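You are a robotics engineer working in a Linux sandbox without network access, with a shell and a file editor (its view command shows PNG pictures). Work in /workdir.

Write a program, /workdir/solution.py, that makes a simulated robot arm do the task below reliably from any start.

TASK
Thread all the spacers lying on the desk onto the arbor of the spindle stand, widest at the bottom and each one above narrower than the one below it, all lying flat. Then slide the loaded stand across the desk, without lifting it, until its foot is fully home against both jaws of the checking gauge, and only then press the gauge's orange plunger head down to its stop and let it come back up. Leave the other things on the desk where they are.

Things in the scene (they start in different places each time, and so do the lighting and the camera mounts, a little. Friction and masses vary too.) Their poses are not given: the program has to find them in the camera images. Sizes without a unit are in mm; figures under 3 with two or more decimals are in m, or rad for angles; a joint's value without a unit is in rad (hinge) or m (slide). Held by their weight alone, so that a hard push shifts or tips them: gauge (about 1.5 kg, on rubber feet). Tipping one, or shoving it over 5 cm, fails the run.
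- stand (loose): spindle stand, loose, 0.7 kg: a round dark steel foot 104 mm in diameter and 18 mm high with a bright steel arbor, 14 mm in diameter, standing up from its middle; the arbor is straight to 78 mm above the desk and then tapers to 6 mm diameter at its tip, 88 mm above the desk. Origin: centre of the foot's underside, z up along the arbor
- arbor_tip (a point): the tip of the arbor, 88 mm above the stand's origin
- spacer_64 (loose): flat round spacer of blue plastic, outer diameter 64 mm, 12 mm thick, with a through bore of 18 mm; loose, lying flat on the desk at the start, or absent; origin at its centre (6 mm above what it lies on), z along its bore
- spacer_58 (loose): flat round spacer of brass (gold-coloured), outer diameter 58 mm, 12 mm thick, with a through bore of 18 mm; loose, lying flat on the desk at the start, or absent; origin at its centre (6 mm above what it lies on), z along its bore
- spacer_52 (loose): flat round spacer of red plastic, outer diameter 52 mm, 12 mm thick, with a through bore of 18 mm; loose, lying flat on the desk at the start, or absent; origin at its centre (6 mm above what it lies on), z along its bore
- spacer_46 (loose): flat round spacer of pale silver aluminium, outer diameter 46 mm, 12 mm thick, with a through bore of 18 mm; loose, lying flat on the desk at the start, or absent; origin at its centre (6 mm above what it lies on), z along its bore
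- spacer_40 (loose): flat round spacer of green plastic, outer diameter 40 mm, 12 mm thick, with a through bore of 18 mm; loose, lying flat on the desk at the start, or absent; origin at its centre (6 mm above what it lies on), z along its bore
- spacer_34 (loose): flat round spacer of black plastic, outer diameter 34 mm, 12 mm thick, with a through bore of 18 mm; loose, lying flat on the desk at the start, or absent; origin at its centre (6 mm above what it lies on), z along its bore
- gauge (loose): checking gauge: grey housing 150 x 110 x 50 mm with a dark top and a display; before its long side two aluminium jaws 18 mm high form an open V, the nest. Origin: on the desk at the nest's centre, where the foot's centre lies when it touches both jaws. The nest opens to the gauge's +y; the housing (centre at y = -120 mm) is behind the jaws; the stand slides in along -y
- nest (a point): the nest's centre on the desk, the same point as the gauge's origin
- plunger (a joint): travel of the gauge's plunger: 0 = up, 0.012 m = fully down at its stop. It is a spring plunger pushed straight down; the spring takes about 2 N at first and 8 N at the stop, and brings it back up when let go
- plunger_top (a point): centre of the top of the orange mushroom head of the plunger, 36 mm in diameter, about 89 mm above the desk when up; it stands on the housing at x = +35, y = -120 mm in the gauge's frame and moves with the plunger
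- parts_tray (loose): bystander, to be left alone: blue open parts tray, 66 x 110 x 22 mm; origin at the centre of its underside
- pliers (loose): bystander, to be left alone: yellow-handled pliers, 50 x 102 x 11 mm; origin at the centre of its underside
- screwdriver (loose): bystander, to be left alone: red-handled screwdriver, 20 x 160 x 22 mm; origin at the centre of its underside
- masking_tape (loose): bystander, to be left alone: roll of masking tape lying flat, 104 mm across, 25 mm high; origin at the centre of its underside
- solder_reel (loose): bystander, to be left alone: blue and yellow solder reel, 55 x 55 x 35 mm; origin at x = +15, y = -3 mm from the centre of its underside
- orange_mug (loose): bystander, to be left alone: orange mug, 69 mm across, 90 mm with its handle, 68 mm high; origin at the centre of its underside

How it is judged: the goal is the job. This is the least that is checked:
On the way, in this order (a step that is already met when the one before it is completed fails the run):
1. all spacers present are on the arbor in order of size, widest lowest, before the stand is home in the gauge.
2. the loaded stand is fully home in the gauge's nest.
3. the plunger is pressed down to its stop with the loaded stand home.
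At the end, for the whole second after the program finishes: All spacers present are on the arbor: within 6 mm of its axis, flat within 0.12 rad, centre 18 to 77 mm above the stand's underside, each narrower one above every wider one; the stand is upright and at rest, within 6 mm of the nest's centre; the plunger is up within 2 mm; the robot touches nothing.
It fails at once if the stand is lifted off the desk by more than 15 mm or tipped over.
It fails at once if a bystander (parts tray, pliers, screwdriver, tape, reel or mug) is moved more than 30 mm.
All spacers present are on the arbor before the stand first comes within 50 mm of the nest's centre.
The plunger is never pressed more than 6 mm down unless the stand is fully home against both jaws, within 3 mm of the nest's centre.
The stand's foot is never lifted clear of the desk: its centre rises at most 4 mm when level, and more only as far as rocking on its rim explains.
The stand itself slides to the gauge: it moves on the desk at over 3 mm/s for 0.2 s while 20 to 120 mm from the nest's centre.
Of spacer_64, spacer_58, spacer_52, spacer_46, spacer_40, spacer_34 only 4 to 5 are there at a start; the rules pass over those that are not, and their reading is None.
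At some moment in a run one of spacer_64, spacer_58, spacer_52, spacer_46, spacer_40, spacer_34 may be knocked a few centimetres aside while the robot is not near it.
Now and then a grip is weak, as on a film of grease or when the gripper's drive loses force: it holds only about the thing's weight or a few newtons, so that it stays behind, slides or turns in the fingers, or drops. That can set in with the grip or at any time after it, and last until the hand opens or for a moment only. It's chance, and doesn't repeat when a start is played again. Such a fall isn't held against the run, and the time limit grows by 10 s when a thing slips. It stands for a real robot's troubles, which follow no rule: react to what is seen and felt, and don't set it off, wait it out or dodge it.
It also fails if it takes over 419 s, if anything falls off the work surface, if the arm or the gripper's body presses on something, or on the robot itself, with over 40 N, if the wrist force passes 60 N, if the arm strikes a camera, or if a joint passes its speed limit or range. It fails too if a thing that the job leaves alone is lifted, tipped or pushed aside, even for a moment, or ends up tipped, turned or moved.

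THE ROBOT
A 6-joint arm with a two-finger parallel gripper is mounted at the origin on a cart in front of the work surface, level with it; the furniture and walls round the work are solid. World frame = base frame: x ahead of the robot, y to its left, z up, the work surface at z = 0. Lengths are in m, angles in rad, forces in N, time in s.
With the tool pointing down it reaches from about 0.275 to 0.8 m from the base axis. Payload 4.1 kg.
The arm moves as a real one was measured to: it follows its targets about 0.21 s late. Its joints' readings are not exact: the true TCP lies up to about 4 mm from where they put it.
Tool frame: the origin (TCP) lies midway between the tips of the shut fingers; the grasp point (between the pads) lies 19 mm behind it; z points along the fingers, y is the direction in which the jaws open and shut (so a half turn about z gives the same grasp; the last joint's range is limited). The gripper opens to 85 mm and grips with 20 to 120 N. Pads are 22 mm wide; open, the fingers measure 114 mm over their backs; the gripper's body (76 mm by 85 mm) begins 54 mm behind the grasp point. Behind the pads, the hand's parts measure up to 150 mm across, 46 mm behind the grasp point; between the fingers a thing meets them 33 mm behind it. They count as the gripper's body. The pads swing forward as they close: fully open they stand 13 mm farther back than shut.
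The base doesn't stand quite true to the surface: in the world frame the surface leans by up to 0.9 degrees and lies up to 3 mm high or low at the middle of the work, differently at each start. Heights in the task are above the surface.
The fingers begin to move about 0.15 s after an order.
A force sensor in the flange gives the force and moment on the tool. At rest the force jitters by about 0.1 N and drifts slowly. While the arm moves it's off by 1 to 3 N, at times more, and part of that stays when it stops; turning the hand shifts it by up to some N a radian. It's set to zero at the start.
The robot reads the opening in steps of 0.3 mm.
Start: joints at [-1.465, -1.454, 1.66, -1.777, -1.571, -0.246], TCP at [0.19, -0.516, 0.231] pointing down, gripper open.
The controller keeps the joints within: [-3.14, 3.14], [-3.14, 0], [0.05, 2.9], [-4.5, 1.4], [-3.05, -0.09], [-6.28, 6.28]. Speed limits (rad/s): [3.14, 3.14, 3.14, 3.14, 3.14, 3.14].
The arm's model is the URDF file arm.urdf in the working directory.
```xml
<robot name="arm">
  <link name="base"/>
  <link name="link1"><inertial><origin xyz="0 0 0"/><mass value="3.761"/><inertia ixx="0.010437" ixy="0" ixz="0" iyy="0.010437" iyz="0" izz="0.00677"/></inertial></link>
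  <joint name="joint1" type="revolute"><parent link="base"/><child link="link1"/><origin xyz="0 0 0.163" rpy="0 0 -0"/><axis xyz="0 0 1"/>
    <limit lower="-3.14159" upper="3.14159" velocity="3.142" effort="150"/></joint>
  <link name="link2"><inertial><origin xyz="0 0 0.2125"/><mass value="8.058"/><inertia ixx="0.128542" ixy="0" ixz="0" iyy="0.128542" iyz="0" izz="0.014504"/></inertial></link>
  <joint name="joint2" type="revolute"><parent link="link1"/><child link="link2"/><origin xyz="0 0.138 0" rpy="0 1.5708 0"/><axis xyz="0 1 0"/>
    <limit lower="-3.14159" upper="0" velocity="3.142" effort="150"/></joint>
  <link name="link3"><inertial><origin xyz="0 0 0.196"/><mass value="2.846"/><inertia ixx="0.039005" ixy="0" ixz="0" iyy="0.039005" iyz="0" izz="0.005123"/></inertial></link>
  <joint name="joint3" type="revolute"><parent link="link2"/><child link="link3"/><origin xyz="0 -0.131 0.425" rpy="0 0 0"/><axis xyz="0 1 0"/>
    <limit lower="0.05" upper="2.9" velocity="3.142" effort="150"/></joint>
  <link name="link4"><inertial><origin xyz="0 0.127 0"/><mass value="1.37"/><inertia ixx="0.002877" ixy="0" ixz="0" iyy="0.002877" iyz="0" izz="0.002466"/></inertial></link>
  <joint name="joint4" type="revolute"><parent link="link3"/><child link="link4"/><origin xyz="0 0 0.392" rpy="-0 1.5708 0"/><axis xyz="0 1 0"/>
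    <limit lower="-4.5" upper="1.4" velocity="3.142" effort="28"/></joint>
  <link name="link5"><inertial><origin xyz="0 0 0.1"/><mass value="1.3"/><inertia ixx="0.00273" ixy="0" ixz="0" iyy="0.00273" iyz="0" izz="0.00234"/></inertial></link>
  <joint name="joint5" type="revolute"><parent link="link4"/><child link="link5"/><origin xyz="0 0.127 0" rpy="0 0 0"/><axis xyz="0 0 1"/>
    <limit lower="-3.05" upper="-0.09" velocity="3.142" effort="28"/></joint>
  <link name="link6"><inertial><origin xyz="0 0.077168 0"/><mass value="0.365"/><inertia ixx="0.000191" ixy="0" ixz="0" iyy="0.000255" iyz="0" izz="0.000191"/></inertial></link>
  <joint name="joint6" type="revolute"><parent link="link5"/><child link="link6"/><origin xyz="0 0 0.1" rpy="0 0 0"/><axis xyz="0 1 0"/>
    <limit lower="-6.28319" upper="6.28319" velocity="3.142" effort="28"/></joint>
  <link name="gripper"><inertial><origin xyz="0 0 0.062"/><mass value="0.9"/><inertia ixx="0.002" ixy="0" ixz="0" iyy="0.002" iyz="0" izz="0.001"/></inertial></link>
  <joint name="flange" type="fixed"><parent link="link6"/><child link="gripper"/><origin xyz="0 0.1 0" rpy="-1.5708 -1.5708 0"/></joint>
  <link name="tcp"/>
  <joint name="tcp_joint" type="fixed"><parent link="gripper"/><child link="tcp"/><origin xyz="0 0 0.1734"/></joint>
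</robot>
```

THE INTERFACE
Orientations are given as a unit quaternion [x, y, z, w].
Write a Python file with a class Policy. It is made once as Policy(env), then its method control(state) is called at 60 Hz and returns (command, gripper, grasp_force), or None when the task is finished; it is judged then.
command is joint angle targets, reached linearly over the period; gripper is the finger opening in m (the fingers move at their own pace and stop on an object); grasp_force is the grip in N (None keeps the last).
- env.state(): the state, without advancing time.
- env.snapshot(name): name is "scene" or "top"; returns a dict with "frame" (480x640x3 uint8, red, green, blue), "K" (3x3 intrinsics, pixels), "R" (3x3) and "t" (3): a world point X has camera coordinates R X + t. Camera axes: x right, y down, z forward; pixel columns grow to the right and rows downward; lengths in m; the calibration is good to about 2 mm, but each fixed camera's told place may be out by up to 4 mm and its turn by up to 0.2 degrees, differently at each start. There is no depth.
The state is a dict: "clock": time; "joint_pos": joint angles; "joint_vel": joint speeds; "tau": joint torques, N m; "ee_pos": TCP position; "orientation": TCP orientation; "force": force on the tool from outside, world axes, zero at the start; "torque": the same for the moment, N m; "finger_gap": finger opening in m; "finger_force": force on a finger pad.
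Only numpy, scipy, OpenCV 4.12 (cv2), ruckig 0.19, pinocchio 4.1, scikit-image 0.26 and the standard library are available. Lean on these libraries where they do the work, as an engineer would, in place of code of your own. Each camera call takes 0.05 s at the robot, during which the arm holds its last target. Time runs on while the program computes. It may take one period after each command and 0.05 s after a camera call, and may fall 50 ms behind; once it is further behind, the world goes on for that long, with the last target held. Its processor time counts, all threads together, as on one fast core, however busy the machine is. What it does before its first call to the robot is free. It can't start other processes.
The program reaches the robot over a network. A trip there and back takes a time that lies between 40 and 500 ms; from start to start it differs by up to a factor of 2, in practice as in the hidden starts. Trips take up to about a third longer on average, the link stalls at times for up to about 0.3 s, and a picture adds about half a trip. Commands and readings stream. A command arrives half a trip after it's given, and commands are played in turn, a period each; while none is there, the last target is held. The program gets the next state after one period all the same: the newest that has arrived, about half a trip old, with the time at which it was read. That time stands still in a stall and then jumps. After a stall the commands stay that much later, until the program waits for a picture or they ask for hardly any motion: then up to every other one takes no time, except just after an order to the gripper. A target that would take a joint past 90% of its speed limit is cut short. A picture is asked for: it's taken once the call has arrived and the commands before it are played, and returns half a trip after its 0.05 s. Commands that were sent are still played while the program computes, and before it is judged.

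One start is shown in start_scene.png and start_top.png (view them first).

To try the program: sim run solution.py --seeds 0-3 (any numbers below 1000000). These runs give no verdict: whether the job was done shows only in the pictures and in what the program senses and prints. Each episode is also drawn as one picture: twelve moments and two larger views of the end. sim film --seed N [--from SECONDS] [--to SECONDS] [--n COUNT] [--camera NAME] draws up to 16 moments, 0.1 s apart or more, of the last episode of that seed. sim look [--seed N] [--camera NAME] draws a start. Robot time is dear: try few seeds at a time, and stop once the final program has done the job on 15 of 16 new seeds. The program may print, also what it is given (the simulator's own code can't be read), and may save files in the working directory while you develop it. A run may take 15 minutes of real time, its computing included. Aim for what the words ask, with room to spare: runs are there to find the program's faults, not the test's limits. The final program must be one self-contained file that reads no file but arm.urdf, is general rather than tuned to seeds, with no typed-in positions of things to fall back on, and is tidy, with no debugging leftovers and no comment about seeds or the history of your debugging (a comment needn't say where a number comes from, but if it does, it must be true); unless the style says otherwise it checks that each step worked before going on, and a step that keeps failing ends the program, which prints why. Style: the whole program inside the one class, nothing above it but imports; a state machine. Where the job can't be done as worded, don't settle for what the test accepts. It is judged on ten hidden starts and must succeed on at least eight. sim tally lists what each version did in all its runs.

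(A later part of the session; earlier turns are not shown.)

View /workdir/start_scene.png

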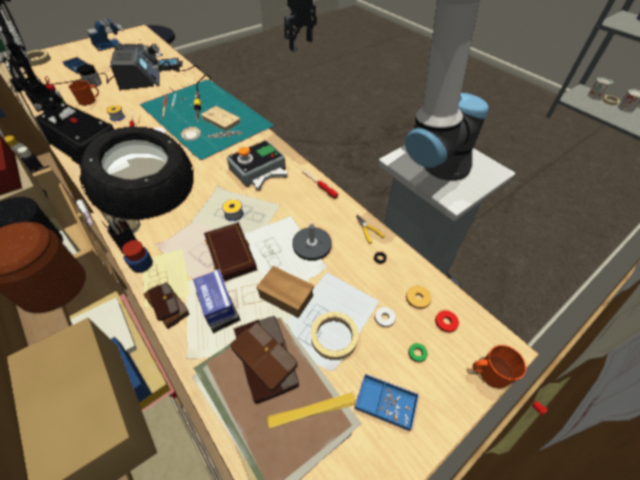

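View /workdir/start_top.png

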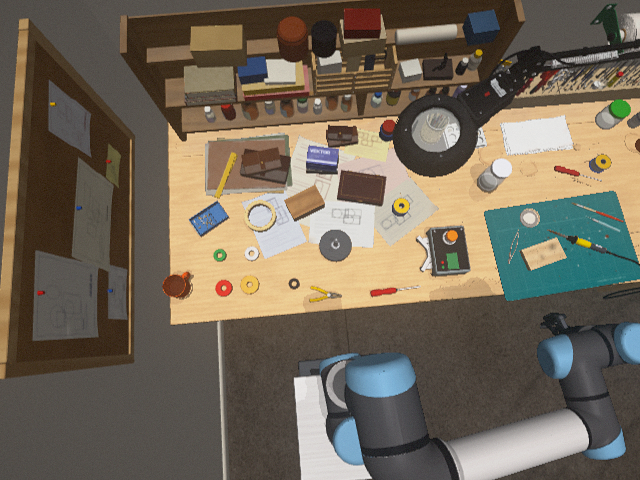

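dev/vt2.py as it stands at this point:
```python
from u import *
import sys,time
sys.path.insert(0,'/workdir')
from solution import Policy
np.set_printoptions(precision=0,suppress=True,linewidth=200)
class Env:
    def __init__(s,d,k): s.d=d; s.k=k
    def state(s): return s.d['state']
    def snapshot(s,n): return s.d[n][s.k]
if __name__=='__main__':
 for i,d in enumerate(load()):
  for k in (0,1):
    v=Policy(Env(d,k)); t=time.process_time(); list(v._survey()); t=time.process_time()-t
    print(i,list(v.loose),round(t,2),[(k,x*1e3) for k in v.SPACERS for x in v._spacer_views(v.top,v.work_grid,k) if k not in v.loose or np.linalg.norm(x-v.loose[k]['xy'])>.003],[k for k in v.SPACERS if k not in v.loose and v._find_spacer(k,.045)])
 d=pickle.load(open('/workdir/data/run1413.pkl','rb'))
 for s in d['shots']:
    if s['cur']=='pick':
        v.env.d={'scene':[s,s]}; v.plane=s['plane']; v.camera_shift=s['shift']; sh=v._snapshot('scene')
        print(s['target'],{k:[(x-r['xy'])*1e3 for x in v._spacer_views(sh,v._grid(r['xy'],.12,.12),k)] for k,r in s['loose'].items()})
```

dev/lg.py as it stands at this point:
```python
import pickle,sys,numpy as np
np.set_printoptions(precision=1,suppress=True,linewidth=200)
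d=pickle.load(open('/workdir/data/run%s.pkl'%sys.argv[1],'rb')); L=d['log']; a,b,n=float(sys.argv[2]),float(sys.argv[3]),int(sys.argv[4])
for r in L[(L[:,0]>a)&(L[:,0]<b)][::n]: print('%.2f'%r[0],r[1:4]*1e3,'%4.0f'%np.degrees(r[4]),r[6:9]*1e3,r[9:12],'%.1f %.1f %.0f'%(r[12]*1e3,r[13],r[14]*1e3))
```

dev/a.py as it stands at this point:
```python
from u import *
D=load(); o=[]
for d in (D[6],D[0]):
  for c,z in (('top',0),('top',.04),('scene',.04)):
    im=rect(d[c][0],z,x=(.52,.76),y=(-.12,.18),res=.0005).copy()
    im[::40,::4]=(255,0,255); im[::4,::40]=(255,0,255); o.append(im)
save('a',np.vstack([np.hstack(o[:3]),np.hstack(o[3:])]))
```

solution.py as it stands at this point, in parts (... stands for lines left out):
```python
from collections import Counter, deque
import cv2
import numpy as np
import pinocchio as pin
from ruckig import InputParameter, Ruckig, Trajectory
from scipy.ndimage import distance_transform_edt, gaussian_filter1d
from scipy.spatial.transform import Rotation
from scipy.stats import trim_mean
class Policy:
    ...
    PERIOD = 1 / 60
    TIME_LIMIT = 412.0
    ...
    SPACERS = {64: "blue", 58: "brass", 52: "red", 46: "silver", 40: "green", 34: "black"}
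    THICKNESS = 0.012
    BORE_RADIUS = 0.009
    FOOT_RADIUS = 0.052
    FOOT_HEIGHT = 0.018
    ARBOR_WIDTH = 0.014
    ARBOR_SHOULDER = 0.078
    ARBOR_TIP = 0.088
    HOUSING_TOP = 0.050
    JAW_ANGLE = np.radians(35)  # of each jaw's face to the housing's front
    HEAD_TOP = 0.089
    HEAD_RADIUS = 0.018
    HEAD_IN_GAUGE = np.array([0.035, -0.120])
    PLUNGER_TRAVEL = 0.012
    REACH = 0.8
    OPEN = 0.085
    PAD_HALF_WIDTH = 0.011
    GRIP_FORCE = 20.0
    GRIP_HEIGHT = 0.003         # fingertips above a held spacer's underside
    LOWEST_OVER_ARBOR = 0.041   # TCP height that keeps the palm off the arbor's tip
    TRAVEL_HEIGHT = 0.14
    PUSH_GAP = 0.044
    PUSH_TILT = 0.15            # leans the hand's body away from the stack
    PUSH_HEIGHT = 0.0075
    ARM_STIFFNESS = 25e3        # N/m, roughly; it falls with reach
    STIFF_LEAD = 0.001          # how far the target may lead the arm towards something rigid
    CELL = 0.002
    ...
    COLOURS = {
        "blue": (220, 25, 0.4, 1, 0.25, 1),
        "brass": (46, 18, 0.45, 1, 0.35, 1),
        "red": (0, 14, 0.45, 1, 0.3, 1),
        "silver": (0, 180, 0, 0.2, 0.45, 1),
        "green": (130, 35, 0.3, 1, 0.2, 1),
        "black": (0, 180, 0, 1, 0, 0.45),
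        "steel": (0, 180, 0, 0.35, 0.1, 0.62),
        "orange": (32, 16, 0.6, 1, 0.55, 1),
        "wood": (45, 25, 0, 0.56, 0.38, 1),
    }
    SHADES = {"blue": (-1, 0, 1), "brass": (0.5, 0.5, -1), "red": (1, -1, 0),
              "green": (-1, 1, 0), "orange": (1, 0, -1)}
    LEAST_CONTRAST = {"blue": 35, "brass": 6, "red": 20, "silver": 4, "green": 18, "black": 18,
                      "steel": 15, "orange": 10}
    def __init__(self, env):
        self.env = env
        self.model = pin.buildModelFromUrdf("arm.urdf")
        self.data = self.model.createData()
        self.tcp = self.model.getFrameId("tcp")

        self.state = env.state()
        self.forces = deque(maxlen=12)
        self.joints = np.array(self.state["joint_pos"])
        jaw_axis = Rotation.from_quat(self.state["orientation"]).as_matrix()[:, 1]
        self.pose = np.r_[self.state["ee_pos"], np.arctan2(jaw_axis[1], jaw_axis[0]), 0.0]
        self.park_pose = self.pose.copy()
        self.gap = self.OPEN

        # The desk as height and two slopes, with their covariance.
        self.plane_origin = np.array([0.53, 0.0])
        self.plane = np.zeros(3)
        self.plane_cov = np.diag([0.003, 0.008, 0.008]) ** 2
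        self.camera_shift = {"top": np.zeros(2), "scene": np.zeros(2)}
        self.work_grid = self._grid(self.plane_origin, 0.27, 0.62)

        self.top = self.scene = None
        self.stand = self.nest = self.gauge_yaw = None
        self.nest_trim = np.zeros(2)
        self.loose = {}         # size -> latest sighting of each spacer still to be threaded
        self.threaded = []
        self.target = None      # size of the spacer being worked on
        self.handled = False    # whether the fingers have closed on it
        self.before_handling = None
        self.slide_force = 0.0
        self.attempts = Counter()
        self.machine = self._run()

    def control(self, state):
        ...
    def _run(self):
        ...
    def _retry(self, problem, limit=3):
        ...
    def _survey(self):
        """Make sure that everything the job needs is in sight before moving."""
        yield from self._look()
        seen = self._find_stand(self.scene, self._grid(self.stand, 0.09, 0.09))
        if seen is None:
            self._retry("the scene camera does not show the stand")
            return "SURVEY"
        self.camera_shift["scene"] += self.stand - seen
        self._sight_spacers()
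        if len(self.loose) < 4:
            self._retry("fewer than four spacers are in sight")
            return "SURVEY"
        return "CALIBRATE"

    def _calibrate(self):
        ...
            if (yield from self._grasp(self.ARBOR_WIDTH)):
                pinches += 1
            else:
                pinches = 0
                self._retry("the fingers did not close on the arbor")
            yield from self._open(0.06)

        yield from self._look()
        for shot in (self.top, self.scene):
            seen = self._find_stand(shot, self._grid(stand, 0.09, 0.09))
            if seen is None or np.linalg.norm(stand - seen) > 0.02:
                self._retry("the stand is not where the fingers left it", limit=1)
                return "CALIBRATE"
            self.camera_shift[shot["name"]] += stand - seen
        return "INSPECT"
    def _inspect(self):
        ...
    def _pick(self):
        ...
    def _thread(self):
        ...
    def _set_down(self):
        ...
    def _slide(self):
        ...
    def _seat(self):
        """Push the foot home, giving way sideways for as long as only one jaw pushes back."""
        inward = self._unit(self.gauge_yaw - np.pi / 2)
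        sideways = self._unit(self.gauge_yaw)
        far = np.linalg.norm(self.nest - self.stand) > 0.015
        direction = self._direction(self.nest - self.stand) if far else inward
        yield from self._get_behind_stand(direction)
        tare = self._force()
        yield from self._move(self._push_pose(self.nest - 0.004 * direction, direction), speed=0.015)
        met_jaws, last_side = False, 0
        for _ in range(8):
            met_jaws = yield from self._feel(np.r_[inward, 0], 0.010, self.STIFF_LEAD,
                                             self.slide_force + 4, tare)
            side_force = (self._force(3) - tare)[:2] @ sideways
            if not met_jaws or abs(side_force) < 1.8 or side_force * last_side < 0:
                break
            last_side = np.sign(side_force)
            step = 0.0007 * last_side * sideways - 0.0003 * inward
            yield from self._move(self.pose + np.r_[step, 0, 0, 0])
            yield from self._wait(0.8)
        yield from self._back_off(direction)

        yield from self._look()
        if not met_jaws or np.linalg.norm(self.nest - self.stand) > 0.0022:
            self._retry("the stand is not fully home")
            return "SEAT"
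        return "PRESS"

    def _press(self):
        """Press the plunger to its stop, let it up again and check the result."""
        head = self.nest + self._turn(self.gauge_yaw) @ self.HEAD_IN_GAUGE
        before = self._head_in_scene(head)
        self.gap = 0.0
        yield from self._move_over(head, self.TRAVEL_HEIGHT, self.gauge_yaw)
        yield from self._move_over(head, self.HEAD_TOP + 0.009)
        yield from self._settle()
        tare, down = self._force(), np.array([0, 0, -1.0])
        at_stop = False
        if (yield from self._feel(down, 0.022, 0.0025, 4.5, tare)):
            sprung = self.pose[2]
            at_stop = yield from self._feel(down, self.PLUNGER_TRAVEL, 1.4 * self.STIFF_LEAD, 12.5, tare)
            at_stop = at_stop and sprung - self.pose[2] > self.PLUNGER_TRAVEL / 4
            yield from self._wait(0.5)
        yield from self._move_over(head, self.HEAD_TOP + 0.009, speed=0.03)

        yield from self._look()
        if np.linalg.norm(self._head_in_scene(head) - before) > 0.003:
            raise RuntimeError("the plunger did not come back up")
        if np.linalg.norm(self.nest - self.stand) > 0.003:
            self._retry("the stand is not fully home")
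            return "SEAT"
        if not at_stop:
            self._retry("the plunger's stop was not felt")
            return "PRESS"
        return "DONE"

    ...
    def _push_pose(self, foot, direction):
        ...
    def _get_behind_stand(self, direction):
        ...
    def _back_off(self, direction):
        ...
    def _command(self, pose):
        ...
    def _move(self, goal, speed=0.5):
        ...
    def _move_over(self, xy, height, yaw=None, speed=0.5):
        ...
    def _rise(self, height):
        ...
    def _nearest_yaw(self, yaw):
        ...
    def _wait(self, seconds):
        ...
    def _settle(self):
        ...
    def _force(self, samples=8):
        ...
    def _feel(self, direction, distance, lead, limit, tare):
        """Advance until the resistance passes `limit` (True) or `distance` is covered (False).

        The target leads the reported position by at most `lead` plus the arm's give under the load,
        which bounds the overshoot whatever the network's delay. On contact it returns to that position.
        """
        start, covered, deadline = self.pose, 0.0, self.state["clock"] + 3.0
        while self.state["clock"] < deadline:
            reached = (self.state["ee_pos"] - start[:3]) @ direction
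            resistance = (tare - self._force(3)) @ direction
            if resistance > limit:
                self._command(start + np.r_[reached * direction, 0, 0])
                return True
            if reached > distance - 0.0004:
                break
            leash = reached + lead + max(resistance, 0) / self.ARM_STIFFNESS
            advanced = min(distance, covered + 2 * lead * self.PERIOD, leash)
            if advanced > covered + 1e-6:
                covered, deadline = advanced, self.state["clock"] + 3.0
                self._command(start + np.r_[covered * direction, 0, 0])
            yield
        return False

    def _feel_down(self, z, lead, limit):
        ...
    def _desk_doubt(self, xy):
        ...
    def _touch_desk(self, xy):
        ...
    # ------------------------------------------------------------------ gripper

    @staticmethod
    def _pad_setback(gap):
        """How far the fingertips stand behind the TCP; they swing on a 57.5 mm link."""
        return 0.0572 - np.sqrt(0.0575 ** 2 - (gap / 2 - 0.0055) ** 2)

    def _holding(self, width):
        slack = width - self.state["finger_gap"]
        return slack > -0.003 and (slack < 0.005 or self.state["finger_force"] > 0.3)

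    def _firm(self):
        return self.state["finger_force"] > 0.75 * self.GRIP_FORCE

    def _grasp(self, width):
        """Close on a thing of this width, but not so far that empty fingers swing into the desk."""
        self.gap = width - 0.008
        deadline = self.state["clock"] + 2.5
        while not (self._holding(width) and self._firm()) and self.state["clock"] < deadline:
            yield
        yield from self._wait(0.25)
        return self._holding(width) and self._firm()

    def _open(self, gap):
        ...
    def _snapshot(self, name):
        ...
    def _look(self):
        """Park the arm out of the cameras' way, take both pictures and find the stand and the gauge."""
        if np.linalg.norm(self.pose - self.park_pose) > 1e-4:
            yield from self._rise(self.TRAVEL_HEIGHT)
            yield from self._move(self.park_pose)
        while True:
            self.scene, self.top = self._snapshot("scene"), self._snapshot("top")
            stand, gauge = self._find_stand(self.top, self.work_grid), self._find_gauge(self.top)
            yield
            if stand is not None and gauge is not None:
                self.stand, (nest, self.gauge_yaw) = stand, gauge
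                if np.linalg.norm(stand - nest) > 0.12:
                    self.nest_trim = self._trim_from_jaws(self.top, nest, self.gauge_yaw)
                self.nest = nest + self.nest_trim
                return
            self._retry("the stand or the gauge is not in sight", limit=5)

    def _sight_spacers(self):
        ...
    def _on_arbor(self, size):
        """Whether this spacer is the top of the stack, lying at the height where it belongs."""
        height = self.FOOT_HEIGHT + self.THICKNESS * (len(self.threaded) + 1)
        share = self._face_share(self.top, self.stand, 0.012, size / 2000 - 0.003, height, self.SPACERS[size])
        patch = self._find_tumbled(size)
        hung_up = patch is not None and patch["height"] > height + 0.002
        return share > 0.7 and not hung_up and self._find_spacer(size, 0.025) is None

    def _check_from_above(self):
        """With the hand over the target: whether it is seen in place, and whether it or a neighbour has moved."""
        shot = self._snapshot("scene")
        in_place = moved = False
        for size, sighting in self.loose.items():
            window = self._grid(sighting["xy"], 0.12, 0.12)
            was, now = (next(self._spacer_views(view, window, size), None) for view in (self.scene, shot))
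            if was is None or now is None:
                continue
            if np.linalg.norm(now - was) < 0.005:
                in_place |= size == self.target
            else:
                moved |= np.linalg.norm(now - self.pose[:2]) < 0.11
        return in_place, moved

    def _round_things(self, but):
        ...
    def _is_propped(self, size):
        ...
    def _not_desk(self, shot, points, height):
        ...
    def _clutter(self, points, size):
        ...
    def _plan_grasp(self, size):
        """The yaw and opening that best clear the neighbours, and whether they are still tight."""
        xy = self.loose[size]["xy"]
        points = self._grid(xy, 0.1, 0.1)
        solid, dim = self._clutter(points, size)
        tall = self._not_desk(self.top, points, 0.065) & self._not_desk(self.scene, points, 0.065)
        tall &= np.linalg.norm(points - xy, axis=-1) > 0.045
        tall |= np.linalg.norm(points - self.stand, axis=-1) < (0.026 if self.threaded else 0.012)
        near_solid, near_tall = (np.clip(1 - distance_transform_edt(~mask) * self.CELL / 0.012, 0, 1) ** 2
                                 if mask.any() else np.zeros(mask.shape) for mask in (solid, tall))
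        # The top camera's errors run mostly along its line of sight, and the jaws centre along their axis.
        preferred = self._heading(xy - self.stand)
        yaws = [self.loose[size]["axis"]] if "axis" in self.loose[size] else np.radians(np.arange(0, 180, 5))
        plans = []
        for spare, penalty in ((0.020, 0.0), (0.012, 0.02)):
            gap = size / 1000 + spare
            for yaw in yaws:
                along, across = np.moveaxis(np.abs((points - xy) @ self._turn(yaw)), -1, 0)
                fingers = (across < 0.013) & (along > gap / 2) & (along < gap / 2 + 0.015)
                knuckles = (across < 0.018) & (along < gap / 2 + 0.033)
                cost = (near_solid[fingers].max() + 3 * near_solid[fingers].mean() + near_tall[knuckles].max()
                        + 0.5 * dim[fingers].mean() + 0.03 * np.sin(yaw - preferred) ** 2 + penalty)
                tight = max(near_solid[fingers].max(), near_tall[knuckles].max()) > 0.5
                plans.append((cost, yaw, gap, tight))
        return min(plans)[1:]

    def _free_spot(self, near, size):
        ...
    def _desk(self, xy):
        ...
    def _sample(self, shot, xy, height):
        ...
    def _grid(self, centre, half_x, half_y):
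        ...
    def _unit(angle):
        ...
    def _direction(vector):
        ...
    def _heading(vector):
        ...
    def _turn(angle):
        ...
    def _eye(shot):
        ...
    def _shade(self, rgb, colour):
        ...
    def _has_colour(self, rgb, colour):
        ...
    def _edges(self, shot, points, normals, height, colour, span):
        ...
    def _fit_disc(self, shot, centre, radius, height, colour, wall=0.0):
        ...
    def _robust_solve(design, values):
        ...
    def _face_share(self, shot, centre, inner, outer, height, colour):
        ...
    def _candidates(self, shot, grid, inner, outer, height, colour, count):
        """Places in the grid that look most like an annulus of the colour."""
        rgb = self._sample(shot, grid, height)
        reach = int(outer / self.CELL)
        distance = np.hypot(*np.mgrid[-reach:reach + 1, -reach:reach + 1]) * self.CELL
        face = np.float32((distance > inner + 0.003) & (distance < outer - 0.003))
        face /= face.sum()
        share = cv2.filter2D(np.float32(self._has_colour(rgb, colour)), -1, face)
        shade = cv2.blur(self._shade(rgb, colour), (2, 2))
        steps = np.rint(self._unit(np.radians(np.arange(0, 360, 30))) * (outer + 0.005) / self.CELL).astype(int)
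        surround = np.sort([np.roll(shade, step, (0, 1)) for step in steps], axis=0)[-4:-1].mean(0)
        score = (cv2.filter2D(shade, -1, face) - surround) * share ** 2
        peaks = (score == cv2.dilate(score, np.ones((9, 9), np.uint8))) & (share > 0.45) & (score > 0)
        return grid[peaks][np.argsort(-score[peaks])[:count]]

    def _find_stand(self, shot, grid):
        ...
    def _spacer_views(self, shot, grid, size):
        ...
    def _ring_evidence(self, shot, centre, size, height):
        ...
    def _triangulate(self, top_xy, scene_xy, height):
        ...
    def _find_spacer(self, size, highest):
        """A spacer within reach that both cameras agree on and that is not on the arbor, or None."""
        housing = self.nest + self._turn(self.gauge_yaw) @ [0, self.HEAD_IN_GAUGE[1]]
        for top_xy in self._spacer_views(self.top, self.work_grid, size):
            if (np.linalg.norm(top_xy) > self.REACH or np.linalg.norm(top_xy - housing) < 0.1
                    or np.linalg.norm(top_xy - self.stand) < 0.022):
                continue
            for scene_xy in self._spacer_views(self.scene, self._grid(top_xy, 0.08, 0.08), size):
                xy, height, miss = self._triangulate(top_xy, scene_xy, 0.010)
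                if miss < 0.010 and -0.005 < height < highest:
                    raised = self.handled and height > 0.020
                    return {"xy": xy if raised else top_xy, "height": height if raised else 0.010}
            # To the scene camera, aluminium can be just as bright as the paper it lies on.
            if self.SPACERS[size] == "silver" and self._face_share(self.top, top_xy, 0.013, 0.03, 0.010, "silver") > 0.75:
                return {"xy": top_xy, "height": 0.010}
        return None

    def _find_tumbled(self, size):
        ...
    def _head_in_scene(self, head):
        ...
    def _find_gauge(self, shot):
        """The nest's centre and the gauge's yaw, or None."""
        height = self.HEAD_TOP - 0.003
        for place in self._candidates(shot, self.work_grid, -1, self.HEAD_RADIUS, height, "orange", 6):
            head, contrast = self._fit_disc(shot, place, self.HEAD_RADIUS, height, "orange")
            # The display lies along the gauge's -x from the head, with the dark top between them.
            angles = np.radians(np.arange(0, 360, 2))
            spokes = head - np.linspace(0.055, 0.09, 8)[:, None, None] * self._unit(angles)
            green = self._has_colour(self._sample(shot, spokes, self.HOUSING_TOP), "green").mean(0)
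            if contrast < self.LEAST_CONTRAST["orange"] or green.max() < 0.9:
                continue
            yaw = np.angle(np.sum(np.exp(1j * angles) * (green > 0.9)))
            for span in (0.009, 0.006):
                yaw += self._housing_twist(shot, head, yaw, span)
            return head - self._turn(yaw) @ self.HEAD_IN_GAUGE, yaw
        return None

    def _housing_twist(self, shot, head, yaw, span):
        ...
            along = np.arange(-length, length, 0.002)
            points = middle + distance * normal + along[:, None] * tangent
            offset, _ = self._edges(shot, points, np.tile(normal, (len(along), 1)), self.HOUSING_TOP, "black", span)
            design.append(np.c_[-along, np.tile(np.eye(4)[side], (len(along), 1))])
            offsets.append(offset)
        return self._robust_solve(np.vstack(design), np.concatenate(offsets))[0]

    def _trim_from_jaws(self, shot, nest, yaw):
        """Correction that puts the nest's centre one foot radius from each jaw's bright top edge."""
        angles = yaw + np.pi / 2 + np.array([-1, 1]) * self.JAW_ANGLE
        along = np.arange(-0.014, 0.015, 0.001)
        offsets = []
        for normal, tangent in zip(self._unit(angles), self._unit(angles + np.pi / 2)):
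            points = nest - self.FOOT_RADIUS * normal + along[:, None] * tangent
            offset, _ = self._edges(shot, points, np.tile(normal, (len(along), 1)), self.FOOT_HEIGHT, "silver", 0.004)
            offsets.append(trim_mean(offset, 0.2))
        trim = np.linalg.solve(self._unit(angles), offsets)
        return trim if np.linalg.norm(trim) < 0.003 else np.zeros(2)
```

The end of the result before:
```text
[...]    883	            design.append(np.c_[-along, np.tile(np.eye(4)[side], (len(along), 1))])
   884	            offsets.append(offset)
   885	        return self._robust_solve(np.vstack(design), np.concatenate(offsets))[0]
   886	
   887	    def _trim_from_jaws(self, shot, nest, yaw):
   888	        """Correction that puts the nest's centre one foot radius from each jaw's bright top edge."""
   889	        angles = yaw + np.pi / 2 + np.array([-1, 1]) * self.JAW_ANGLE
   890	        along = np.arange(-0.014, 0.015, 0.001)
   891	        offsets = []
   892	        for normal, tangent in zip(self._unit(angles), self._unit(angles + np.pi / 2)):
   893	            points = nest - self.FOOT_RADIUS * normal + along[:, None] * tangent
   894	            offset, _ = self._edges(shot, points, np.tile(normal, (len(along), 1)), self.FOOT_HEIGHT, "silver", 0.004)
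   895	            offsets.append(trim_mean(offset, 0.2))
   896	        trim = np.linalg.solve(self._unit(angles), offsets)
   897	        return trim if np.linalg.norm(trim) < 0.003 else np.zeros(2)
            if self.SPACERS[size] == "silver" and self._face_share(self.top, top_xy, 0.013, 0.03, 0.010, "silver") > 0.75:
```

```bash
cd /workdir; python3 - <<'E'
exec(open('dev/ed.py').read())
rep('''        while not (self._holding(width) and self._firm()) and self.state["clock"] < deadline:
            yield
''','''        while self.state["clock"] < deadline:
            if self.state["finger_force"] > 1 or self.state["finger_gap"] < self.gap + 0.001:
                break
            yield
''')
rep('''        hung_up = patch is not None and patch["height"] > height + 0.002
''','''        hung_up = (patch is not None and np.linalg.norm(patch["xy"] - self.stand) < 0.015
                   and patch["height"] > height + 0.002)
''')
rep('''            if self.SPACERS[size] == "silver" and self._face_share(self.top, top_xy, 0.013, 0.03, 0.010, "silver") > 0.75:
''','''            if (self.SPACERS[size] == "silver"
                    and self._face_share(self.top, top_xy, 0.013, 0.03, 0.010, "silver") > 0.75):
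''')
rep('''an annulus of the colour."""
        rgb''','''an annulus of the colour (a disc, if `inner` is negative)."""
        rgb''')
rep('''        # The desk as height and two slopes, with their covariance.
''','''        # The desk as its height in the middle of the arm's reach and two slopes, with their covariance.
''')
rep('''# size -> latest sighting of each spacer still to be threaded''','''# size -> latest sighting ("xy", "height") of each spacer still to be threaded''')
rep('''        self.before_handling = None
''','''        self.before_handling = None     # the pictures from before they did
''')
rep('''        # The top camera's errors run mostly along its line of sight, and the jaws centre along their axis.
''','''        # The jaws centre a spacer along their axis: best the line from the stand, along which scale errors grow.
''')
rep('''    def _holding(self, width):
''','''    def _holding(self, width):
        """Whether the closed fingers still have a thing of this width between them."""
''')
done()
E
python3 dev/vt2.py | head -24 | cut -c1-40 | awk 'NR%2'; sim run solution.py --seeds 100-103
```

```text
0 [64, 58, 52, 46, 40] 0.48 [(34, array(
1 [64, 58, 52, 46, 34] 0.46 [(34, array(
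2 [64, 52, 46, 40] 0.47 [] []
3 [64, 58, 52, 40, 34] 0.43 [] []
4 [64, 52, 46, 40, 34] 0.39 [] []
5 [64, 58, 40, 34] 0.52 [] []
6 [58, 52, 46, 40, 34] 0.46 [] []
7 [64, 58, 46, 40, 34] 0.45 [] []
8 [58, 52, 46, 40] 0.48 [] []
9 [64, 52, 40, 34] 0.47 [] []
10 [64, 58, 40, 34] 0.48 [] []
11 [58, 52, 40, 34] 0.46 [] []
seed 100: ran (232.55 s, 2.37 s of it while the program computed)
  peaks (forces smoothed over 0.04 s; joint_speed as a share of its limit): {'wrist_N': 18.53, 'joint_speed': 0.61}
  printed:
    191 s: the stand is not fully home; trying again.
    205 s: the stand is not fully home; trying again.
    218 s: the stand is not fully home; trying again.
    Stopped, job not done: the stand is not fully home (4 times)
seed 101: ran (218.7 s, 2.48 s of it while the program computed)
  peaks (forces smoothed over 0.04 s; joint_speed as a share of its limit): {'wrist_N': 18.98, 'joint_speed': 0.61}
  printed:
    32 s: a spacer moved while the hand was on its way to spacer 58; trying again.
    Done at 217 s: threaded [58, 52, 46, 40, 34], stand home, plunger pressed.
seed 102: ran (181.37 s, 2.86 s of it while the program computed)
  peaks (forces smoothed over 0.04 s; joint_speed as a share of its limit): {'wrist_N': 20.01, 'joint_speed': 0.61}
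  printed:
    84 s: a spacer moved while the hand was on its way to spacer 46; trying again.
    Done at 180 s: threaded [64, 58, 46, 34], stand home, plunger pressed.
seed 103: ran (177.94 s, 2.75 s of it while the program computed)
  peaks (forces smoothed over 0.04 s; joint_speed as a share of its limit): {'wrist_N': 17.56, 'joint_speed': 0.61}
  printed:
    Done at 176 s: threaded [64, 58, 52, 46], stand home, plunger pressed.
seed 100 drawn, picture: /workdir/pics/film_28_100.png
seed 101 drawn, picture: /workdir/pics/film_28_101.png
seed 102 drawn, picture: /workdir/pics/film_28_102.png
seed 103 drawn, picture: /workdir/pics/film_28_103.png
4 run
```

View /workdir/pics/film_28_100.png

```bash
cd /workdir; cat solution.py dev/wrap.txt > dev/t.py; cat >> dev/t.py <<'E'
    def _retry(s,p,limit=3): Base._retry(s,p,1 if 'home' in p else limit)
E
sim run dev/t.py --seeds 100 | tail -12
```

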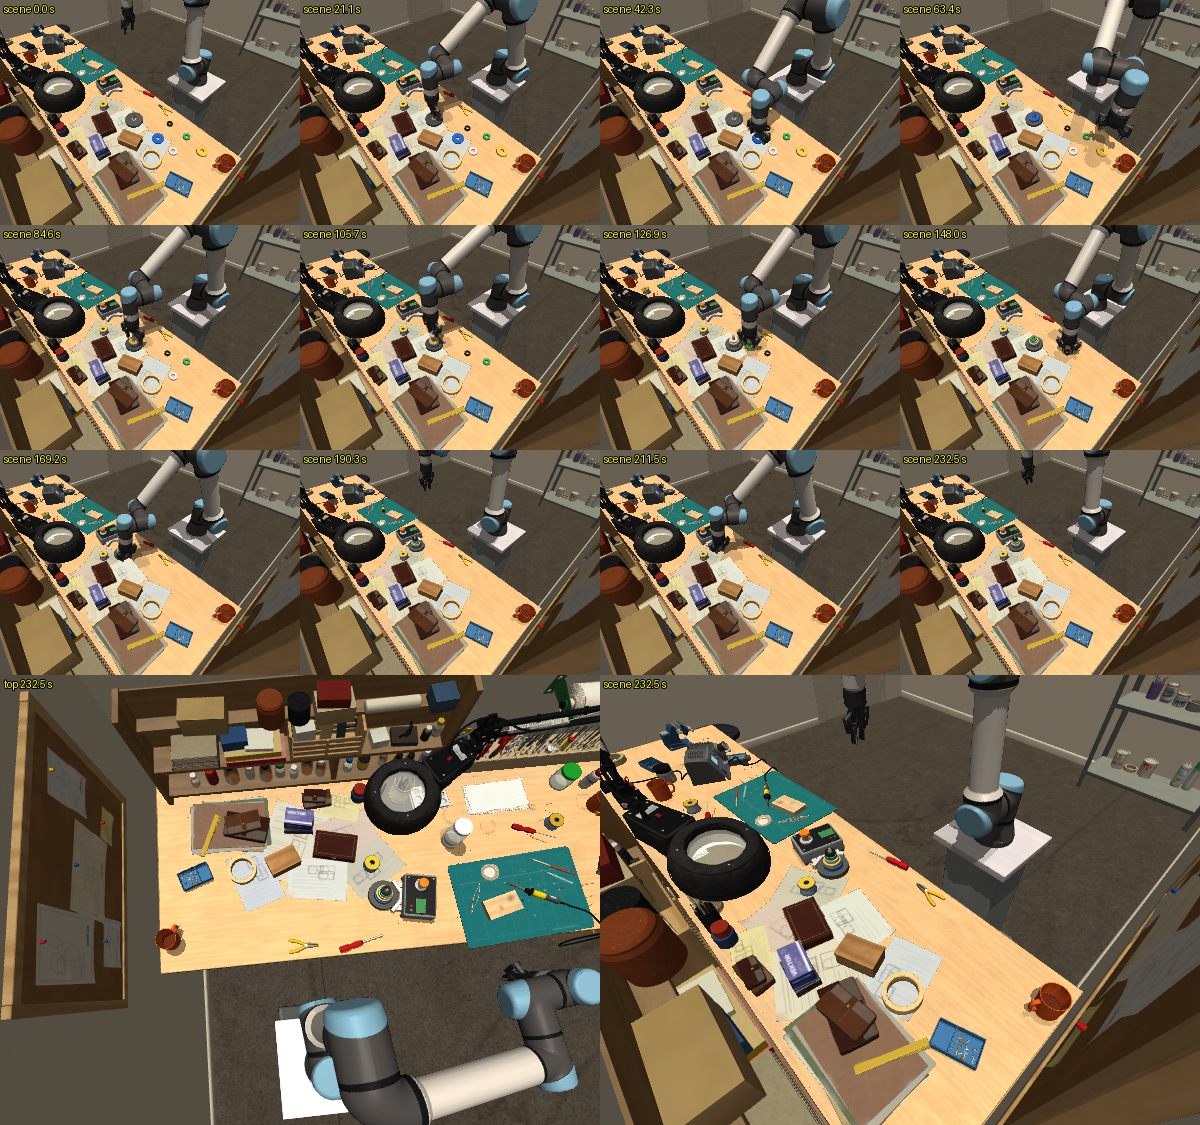

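```text
    147.5 thread>INSPECT Fxy 3 Fz 2 
    156.4 inspect>PICK Fxy 5 Fz 3 stand [574.4 -26.1] nest [ 534.3 -255.8] -10.0 {34: [479, 150, 10]}
    161.2 pick>THREAD Fxy 5 Fz 10 34 plane [ 1.  -3.2  0.4] ff 20.0 gap 32.0
    171.2 thread>INSPECT Fxy 3 Fz 3 
    178.6 inspect>SLIDE Fxy 6 Fz 4 stand [574.4 -26.1] nest [ 534.3 -255.8] -10.0 {}
    183.3 slide>SEAT Fxy 5 Fz 4 stand [ 538.7 -231.2] nest [ 533.8 -257.5] -10.0 Fs 2.5 shift [4.  2.3]
    214 s: the stand is not fully home; trying again.
    198.0 seat>SEAT Fxy 8 Fz 4 stand [ 533.5 -259.4] nest [ 535.7 -258. ] -10.9
    Stopped, job not done: the stand is not fully home (2 times)
    saved 2297
seed 100 drawn, picture: /workdir/pics/film_29_100.png
1 run
```

```bash
cd /workdir; python3 dev/lg.py 2297 205.5 210.5 12; cat > dev/a.py <<'E'
from vt2 import *
np.set_printoptions(precision=2)
v=Policy(Env(load()[0],0))
S=[s for s in pickle.load(open('/workdir/data/run2297.pkl','rb'))['shots'] if s['name']=='top']
v.plane=S[-1]['plane']; v.camera_shift=S[-1]['shift']
for s in S:
    v.env.d={'top':[s]}; sh=v._snapshot('top'); n,y=v._find_gauge(sh); h=n+v._turn(y)@v.HEAD_IN_GAUGE
    print(s['cur'],n*1e3,round(np.degrees(y),2),h*1e3,v._trim_from_jaws(sh,n,y)*1e3,v._find_stand(sh,v.work_grid)*1e3)
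a,b=[rect(s,.05,x=(.42,.64),y=(-.46,-.18),res=.0005) for s in (S[-3],S[-2])]
save('a',np.hstack([a,b,np.clip(128+2*(b.astype(int)-a),0,255).astype('u1')]))
E
python3 dev/a.py
```

View /workdir/pics/a.png

```text
205.51 [ 544.9 -197.5    6.2] -190 [ 545.1 -196.4    6.2] [-0.8  3.2  2.1] 44.1 0.8 44
205.72 [ 544.9 -197.7    6.2] -190 [ 545.  -196.8    6.2] [-0.7  3.2  2. ] 44.1 0.8 44
205.91 [ 544.8 -198.1    6.2] -190 [ 545.  -197.1    6.2] [-0.9  3.3  2.2] 44.1 0.8 44
206.12 [ 544.7 -198.4    6.2] -190 [ 545.  -197.3    6.2] [-0.7  3.4  2.2] 44.1 0.8 44
206.30 [ 544.7 -198.7    6.2] -190 [ 544.9 -197.6    6.2] [-0.4  3.3  2.3] 44.1 0.8 44
206.51 [ 544.6 -199.     6.2] -190 [ 544.8 -197.9    6.2] [-0.7  3.1  2.2] 44.1 0.8 44
206.70 [ 544.6 -199.3    6.2] -190 [ 544.8 -198.2    6.2] [-1.2  3.4  1.9] 44.1 0.8 44
206.90 [ 544.5 -199.6    6.2] -190 [ 544.7 -198.5    6.2] [-0.5  3.3  1.5] 44.1 0.8 44
207.11 [ 544.5 -199.9    6.2] -190 [ 544.7 -198.8    6.2] [-0.5  2.9  2.3] 44.1 0.8 44
207.30 [ 544.4 -200.2    6.2] -190 [ 544.6 -199.1    6.2] [-1.1  2.9  1.9] 44.1 0.9 44
207.50 [ 544.4 -200.4    6.2] -190 [ 544.6 -199.4    6.2] [-0.8  3.6  2.1] 44.1 1.1 44
207.71 [ 544.3 -200.7    6.2] -190 [ 544.5 -199.6    6.2] [-1.   4.2  1.8] 44.1 1.4 44
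207.92 [ 544.3 -200.9    6.2] -190 [ 544.5 -199.8    6.2] [-0.8  4.5  2.4] 44.1 1.7 44
208.10 [ 544.2 -201.1    6.2] -190 [ 544.4 -200.     6.2] [-1.3  5.2  2.1] 44.1 2.0 44
208.30 [ 544.2 -201.4    6.2] -190 [ 544.4 -200.2    6.1] [-1.3  5.9  2.6] 44.1 2.3 44
208.51 [ 544.2 -201.6    6.2] -190 [ 544.3 -200.4    6.2] [-1.5  6.   2.7] 44.1 2.6 44
208.70 [ 544.1 -201.8    6.2] -190 [ 544.3 -200.5    6.1] [-1.9  6.6  3. ] 44.1 2.7 44
208.92 [ 544.1 -202.     6.2] -190 [ 544.2 -200.8    6.1] [-2.2  6.4  3.1] 44.1 2.7 44
209.11 [ 544.1 -202.2    6.2] -190 [ 544.2 -201.     6.1] [-2.2  6.2  3.1] 44.1 2.8 44
209.27 [ 544.  -202.4    6.2] -190 [ 544.1 -201.2    6.1] [-2.5  6.4  3.2] 44.1 2.8 44
209.51 [ 544.  -202.6    6.2] -190 [ 544.1 -201.4    6.1] [-2.4  6.4  3.8] 44.1 2.9 44
209.72 [ 544.  -202.8    6.2] -190 [ 544.1 -201.6    6.1] [-2.4  6.9  3.2] 44.1 3.0 44
209.90 [ 544.3 -201.1    6.2] -190 [ 544.1 -201.7    6.1] [-1.8  7.5  3.8] 44.1 3.2 44
210.09 [ 545.4 -194.9    6.2] -190 [ 544.  -201.9    6.1] [-1.6  8.2  3.6] 44.1 3.5 44
210.31 [ 545.4 -194.8    8.6] -190 [ 544.1 -201.8    6.1] [-1.4  6.6  3.2] 44.1 2.8 44
survey [ 533.81 -256.8 ] -9.96 [ 547.53 -381.04] [-0.11 -0.75] [578.38 -23.7 ]
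calibrate [ 533.7  -256.79] -9.92 [ 547.5  -381.03] [ 0.03 -0.74] [573.83 -27.83]
inspect [ 533.93 -256.81] -10.0 [ 547.57 -381.06] [-0.17 -0.72] [573.77 -27.89]
inspect [ 533.92 -256.73] -9.99 [ 547.57 -380.98] [-0.18 -0.75] [573.78 -27.88]
inspect [ 533.76 -256.8 ] -9.96 [ 547.49 -381.04] [-0.01 -0.73] [573.87 -27.81]
inspect [ 533.74 -256.81] -9.95 [ 547.49 -381.05] [-0.01 -0.7 ] [573.81 -27.82]
inspect [ 533.88 -256.79] -9.98 [ 547.55 -381.04] [-0.15 -0.74] [573.82 -27.82]
inspect [ 533.91 -256.83] -9.99 [ 547.57 -381.08] [-0.24 -0.69] [573.83 -27.82]
inspect [ 533.87 -256.81] -9.99 [ 547.51 -381.06] [-0.15 -0.74] [573.81 -27.83]
slide [ 533.92 -256.84] -10.0 [ 547.55 -381.1 ] [-0.17 -0.69] [ 538.68 -231.11]
seat [ 535.88 -257.26] -10.86 [ 547.64 -381.7 ] [-1.13 -0.91] [ 533.47 -259.41]
seat [ 535.74 -257.26] -10.79 [ 547.65 -381.7 ] [-1.06 -0.91] [ 533.39 -259.39]
```

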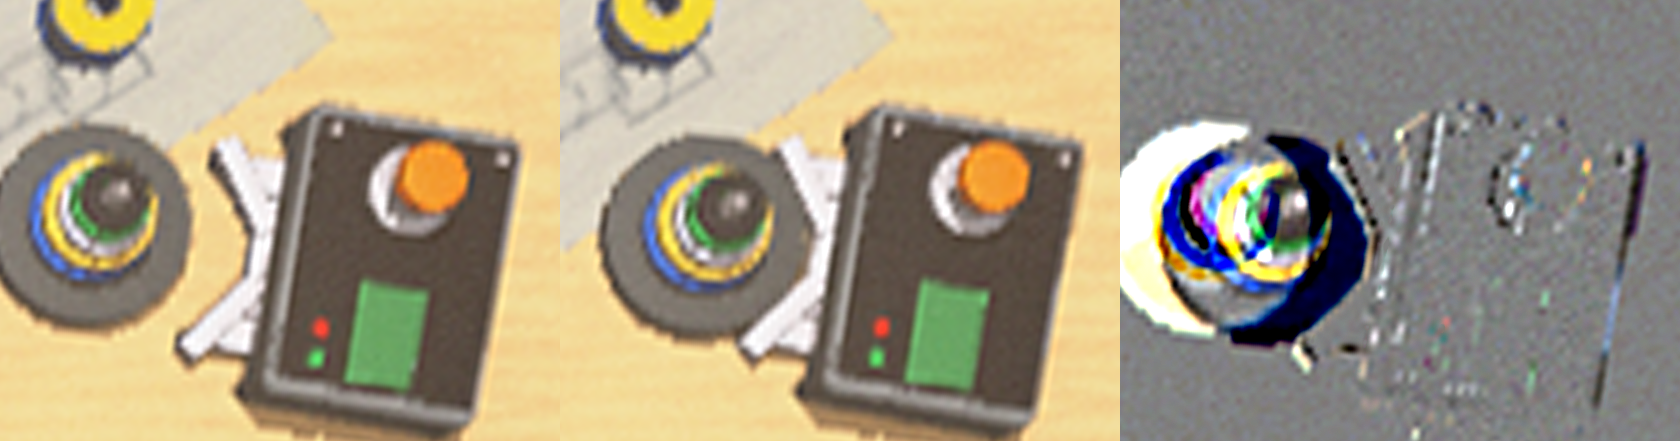

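```bash
cd /workdir; python3 - <<'E'
exec(open('dev/ed.py').read())
between('''                self.stand, (nest, self.gauge_yaw)''','''                return
''','''                self.stand, (self.nest, self.gauge_yaw) = stand, gauge
''')
rep('''        self.nest_trim = np.zeros(2)
''','')
rep('''            return head - self._turn(yaw) @ self.HEAD_IN_GAUGE, yaw
''','''            nest = head - self._turn(yaw) @ self.HEAD_IN_GAUGE
            return nest + self._trim_from_jaws(shot, nest, yaw), yaw
''')
rep('''        angles = yaw + np.pi / 2 + np.array([-1, 1]) * self.JAW_ANGLE
''','''        normals = self._jaw_normals(yaw)
''')
rep('for normal, tangent in zip(self._unit(angles), self._unit(angles + np.pi / 2)):','for normal, tangent in zip(normals, normals @ self._turn(np.pi / 2)):')
rep('np.linalg.solve(self._unit(angles), offsets)','np.linalg.solve(normals, offsets)')
rep('np.linalg.norm(trim) < 0.003','np.linalg.norm(trim) < 0.004')
rep('''    def _trim_from_jaws(''','''    def _jaw_normals(self, yaw):
        return self._unit(yaw + np.pi / 2 + np.array([-1, 1]) * self.JAW_ANGLE)

    def _trim_from_jaws(''')
rep('''    def _check_from_above(''','''    def _is_home(self):
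        """Whether the latest picture shows no gap between the foot and either jaw."""
        offset = self.stand - self.nest
        return (self._jaw_normals(self.gauge_yaw) @ offset).max() < 0.001 and np.linalg.norm(offset) < 0.004

    def _check_from_above(''')
rep('abs(side_force) < 1.8','abs(side_force) < 1.3')
rep('''        yield from self._look()
        if not met_jaws or np.linalg.norm(self.nest - self.stand) > 0.0022:
''','''        nest = self.nest
        yield from self._look()
        gauge_gave_way = (self.nest - nest) @ inward > 0.002
        if not (self._is_home() and (met_jaws or gauge_gave_way)):
''')
rep('''        if np.linalg.norm(self.nest - self.stand) > 0.003:
''','''        if not self._is_home():
''')
done()
E
cat > dev/a.py <<'E'
from vt2 import *
import glob
np.set_printoptions(precision=1)
v=Policy(Env(load()[0],0))
for f in sorted(glob.glob('/workdir/data/run*.pkl')):
  for s in pickle.load(open(f,'rb'))['shots']:
    if s['name']=='top' and s['cur'] in('seat','press'):
        v.plane=s['plane']; v.camera_shift=s['shift']; v.env.d={'top':[s],'scene':[s]}; list(v._look())
        print(f[-8:],s['cur'],v._jaw_normals(v.gauge_yaw)@(v.stand-v.nest)*1e3,v._is_home())
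E
python3 dev/a.py; cat solution.py dev/wrap.txt > dev/t.py; sim run dev/t.py --seeds 100 | tail -7
```

```text
1653.pkl seat [ 0.  -0.2] True
1653.pkl press [0.3 0.1] True
1653.pkl press [ 0.1 -0.1] True
1653.pkl press [ 0.2 -0.1] True
1653.pkl press [ 0.1 -0.2] True
1737.pkl seat [-0.8 -0.9] True
1737.pkl press [-0.7 -0.9] True
1738.pkl seat [-0.4 -0.4] True
1738.pkl press [-0.5 -0.5] True
1740.pkl seat [-1.  -0.9] True
1740.pkl press [-1.1 -0.9] True
2028.pkl seat [-0.9 -1. ] True
2028.pkl press [-0.9 -1. ] True
2029.pkl seat [-1.1 -0.5] True
2029.pkl press [-1.  -0.5] True
2297.pkl seat [-1.8 -0.6] True
2297.pkl seat [-1.8 -0.6] True
    160.3 slide>SEAT Fxy 5 Fz 4 stand [ 538.8 -231.1] nest [ 533.8 -257.6] -9.9 Fs 2.3 shift [4.1 2.3]
    174.8 seat>PRESS Fxy 7 Fz 4 stand [ 533.7 -258.4] nest [ 534.3 -257.7] -10.0
    189.7 press>DONE Fxy 9 Fz 19 stand [ 533.7 -258.4] nest [ 534.2 -257.6] -10.1
    Done at 207 s: threaded [64, 58, 46, 40, 34], stand home, plunger pressed.
    saved 2386
seed 100 drawn, picture: /workdir/pics/film_30_100.png
1 run
```

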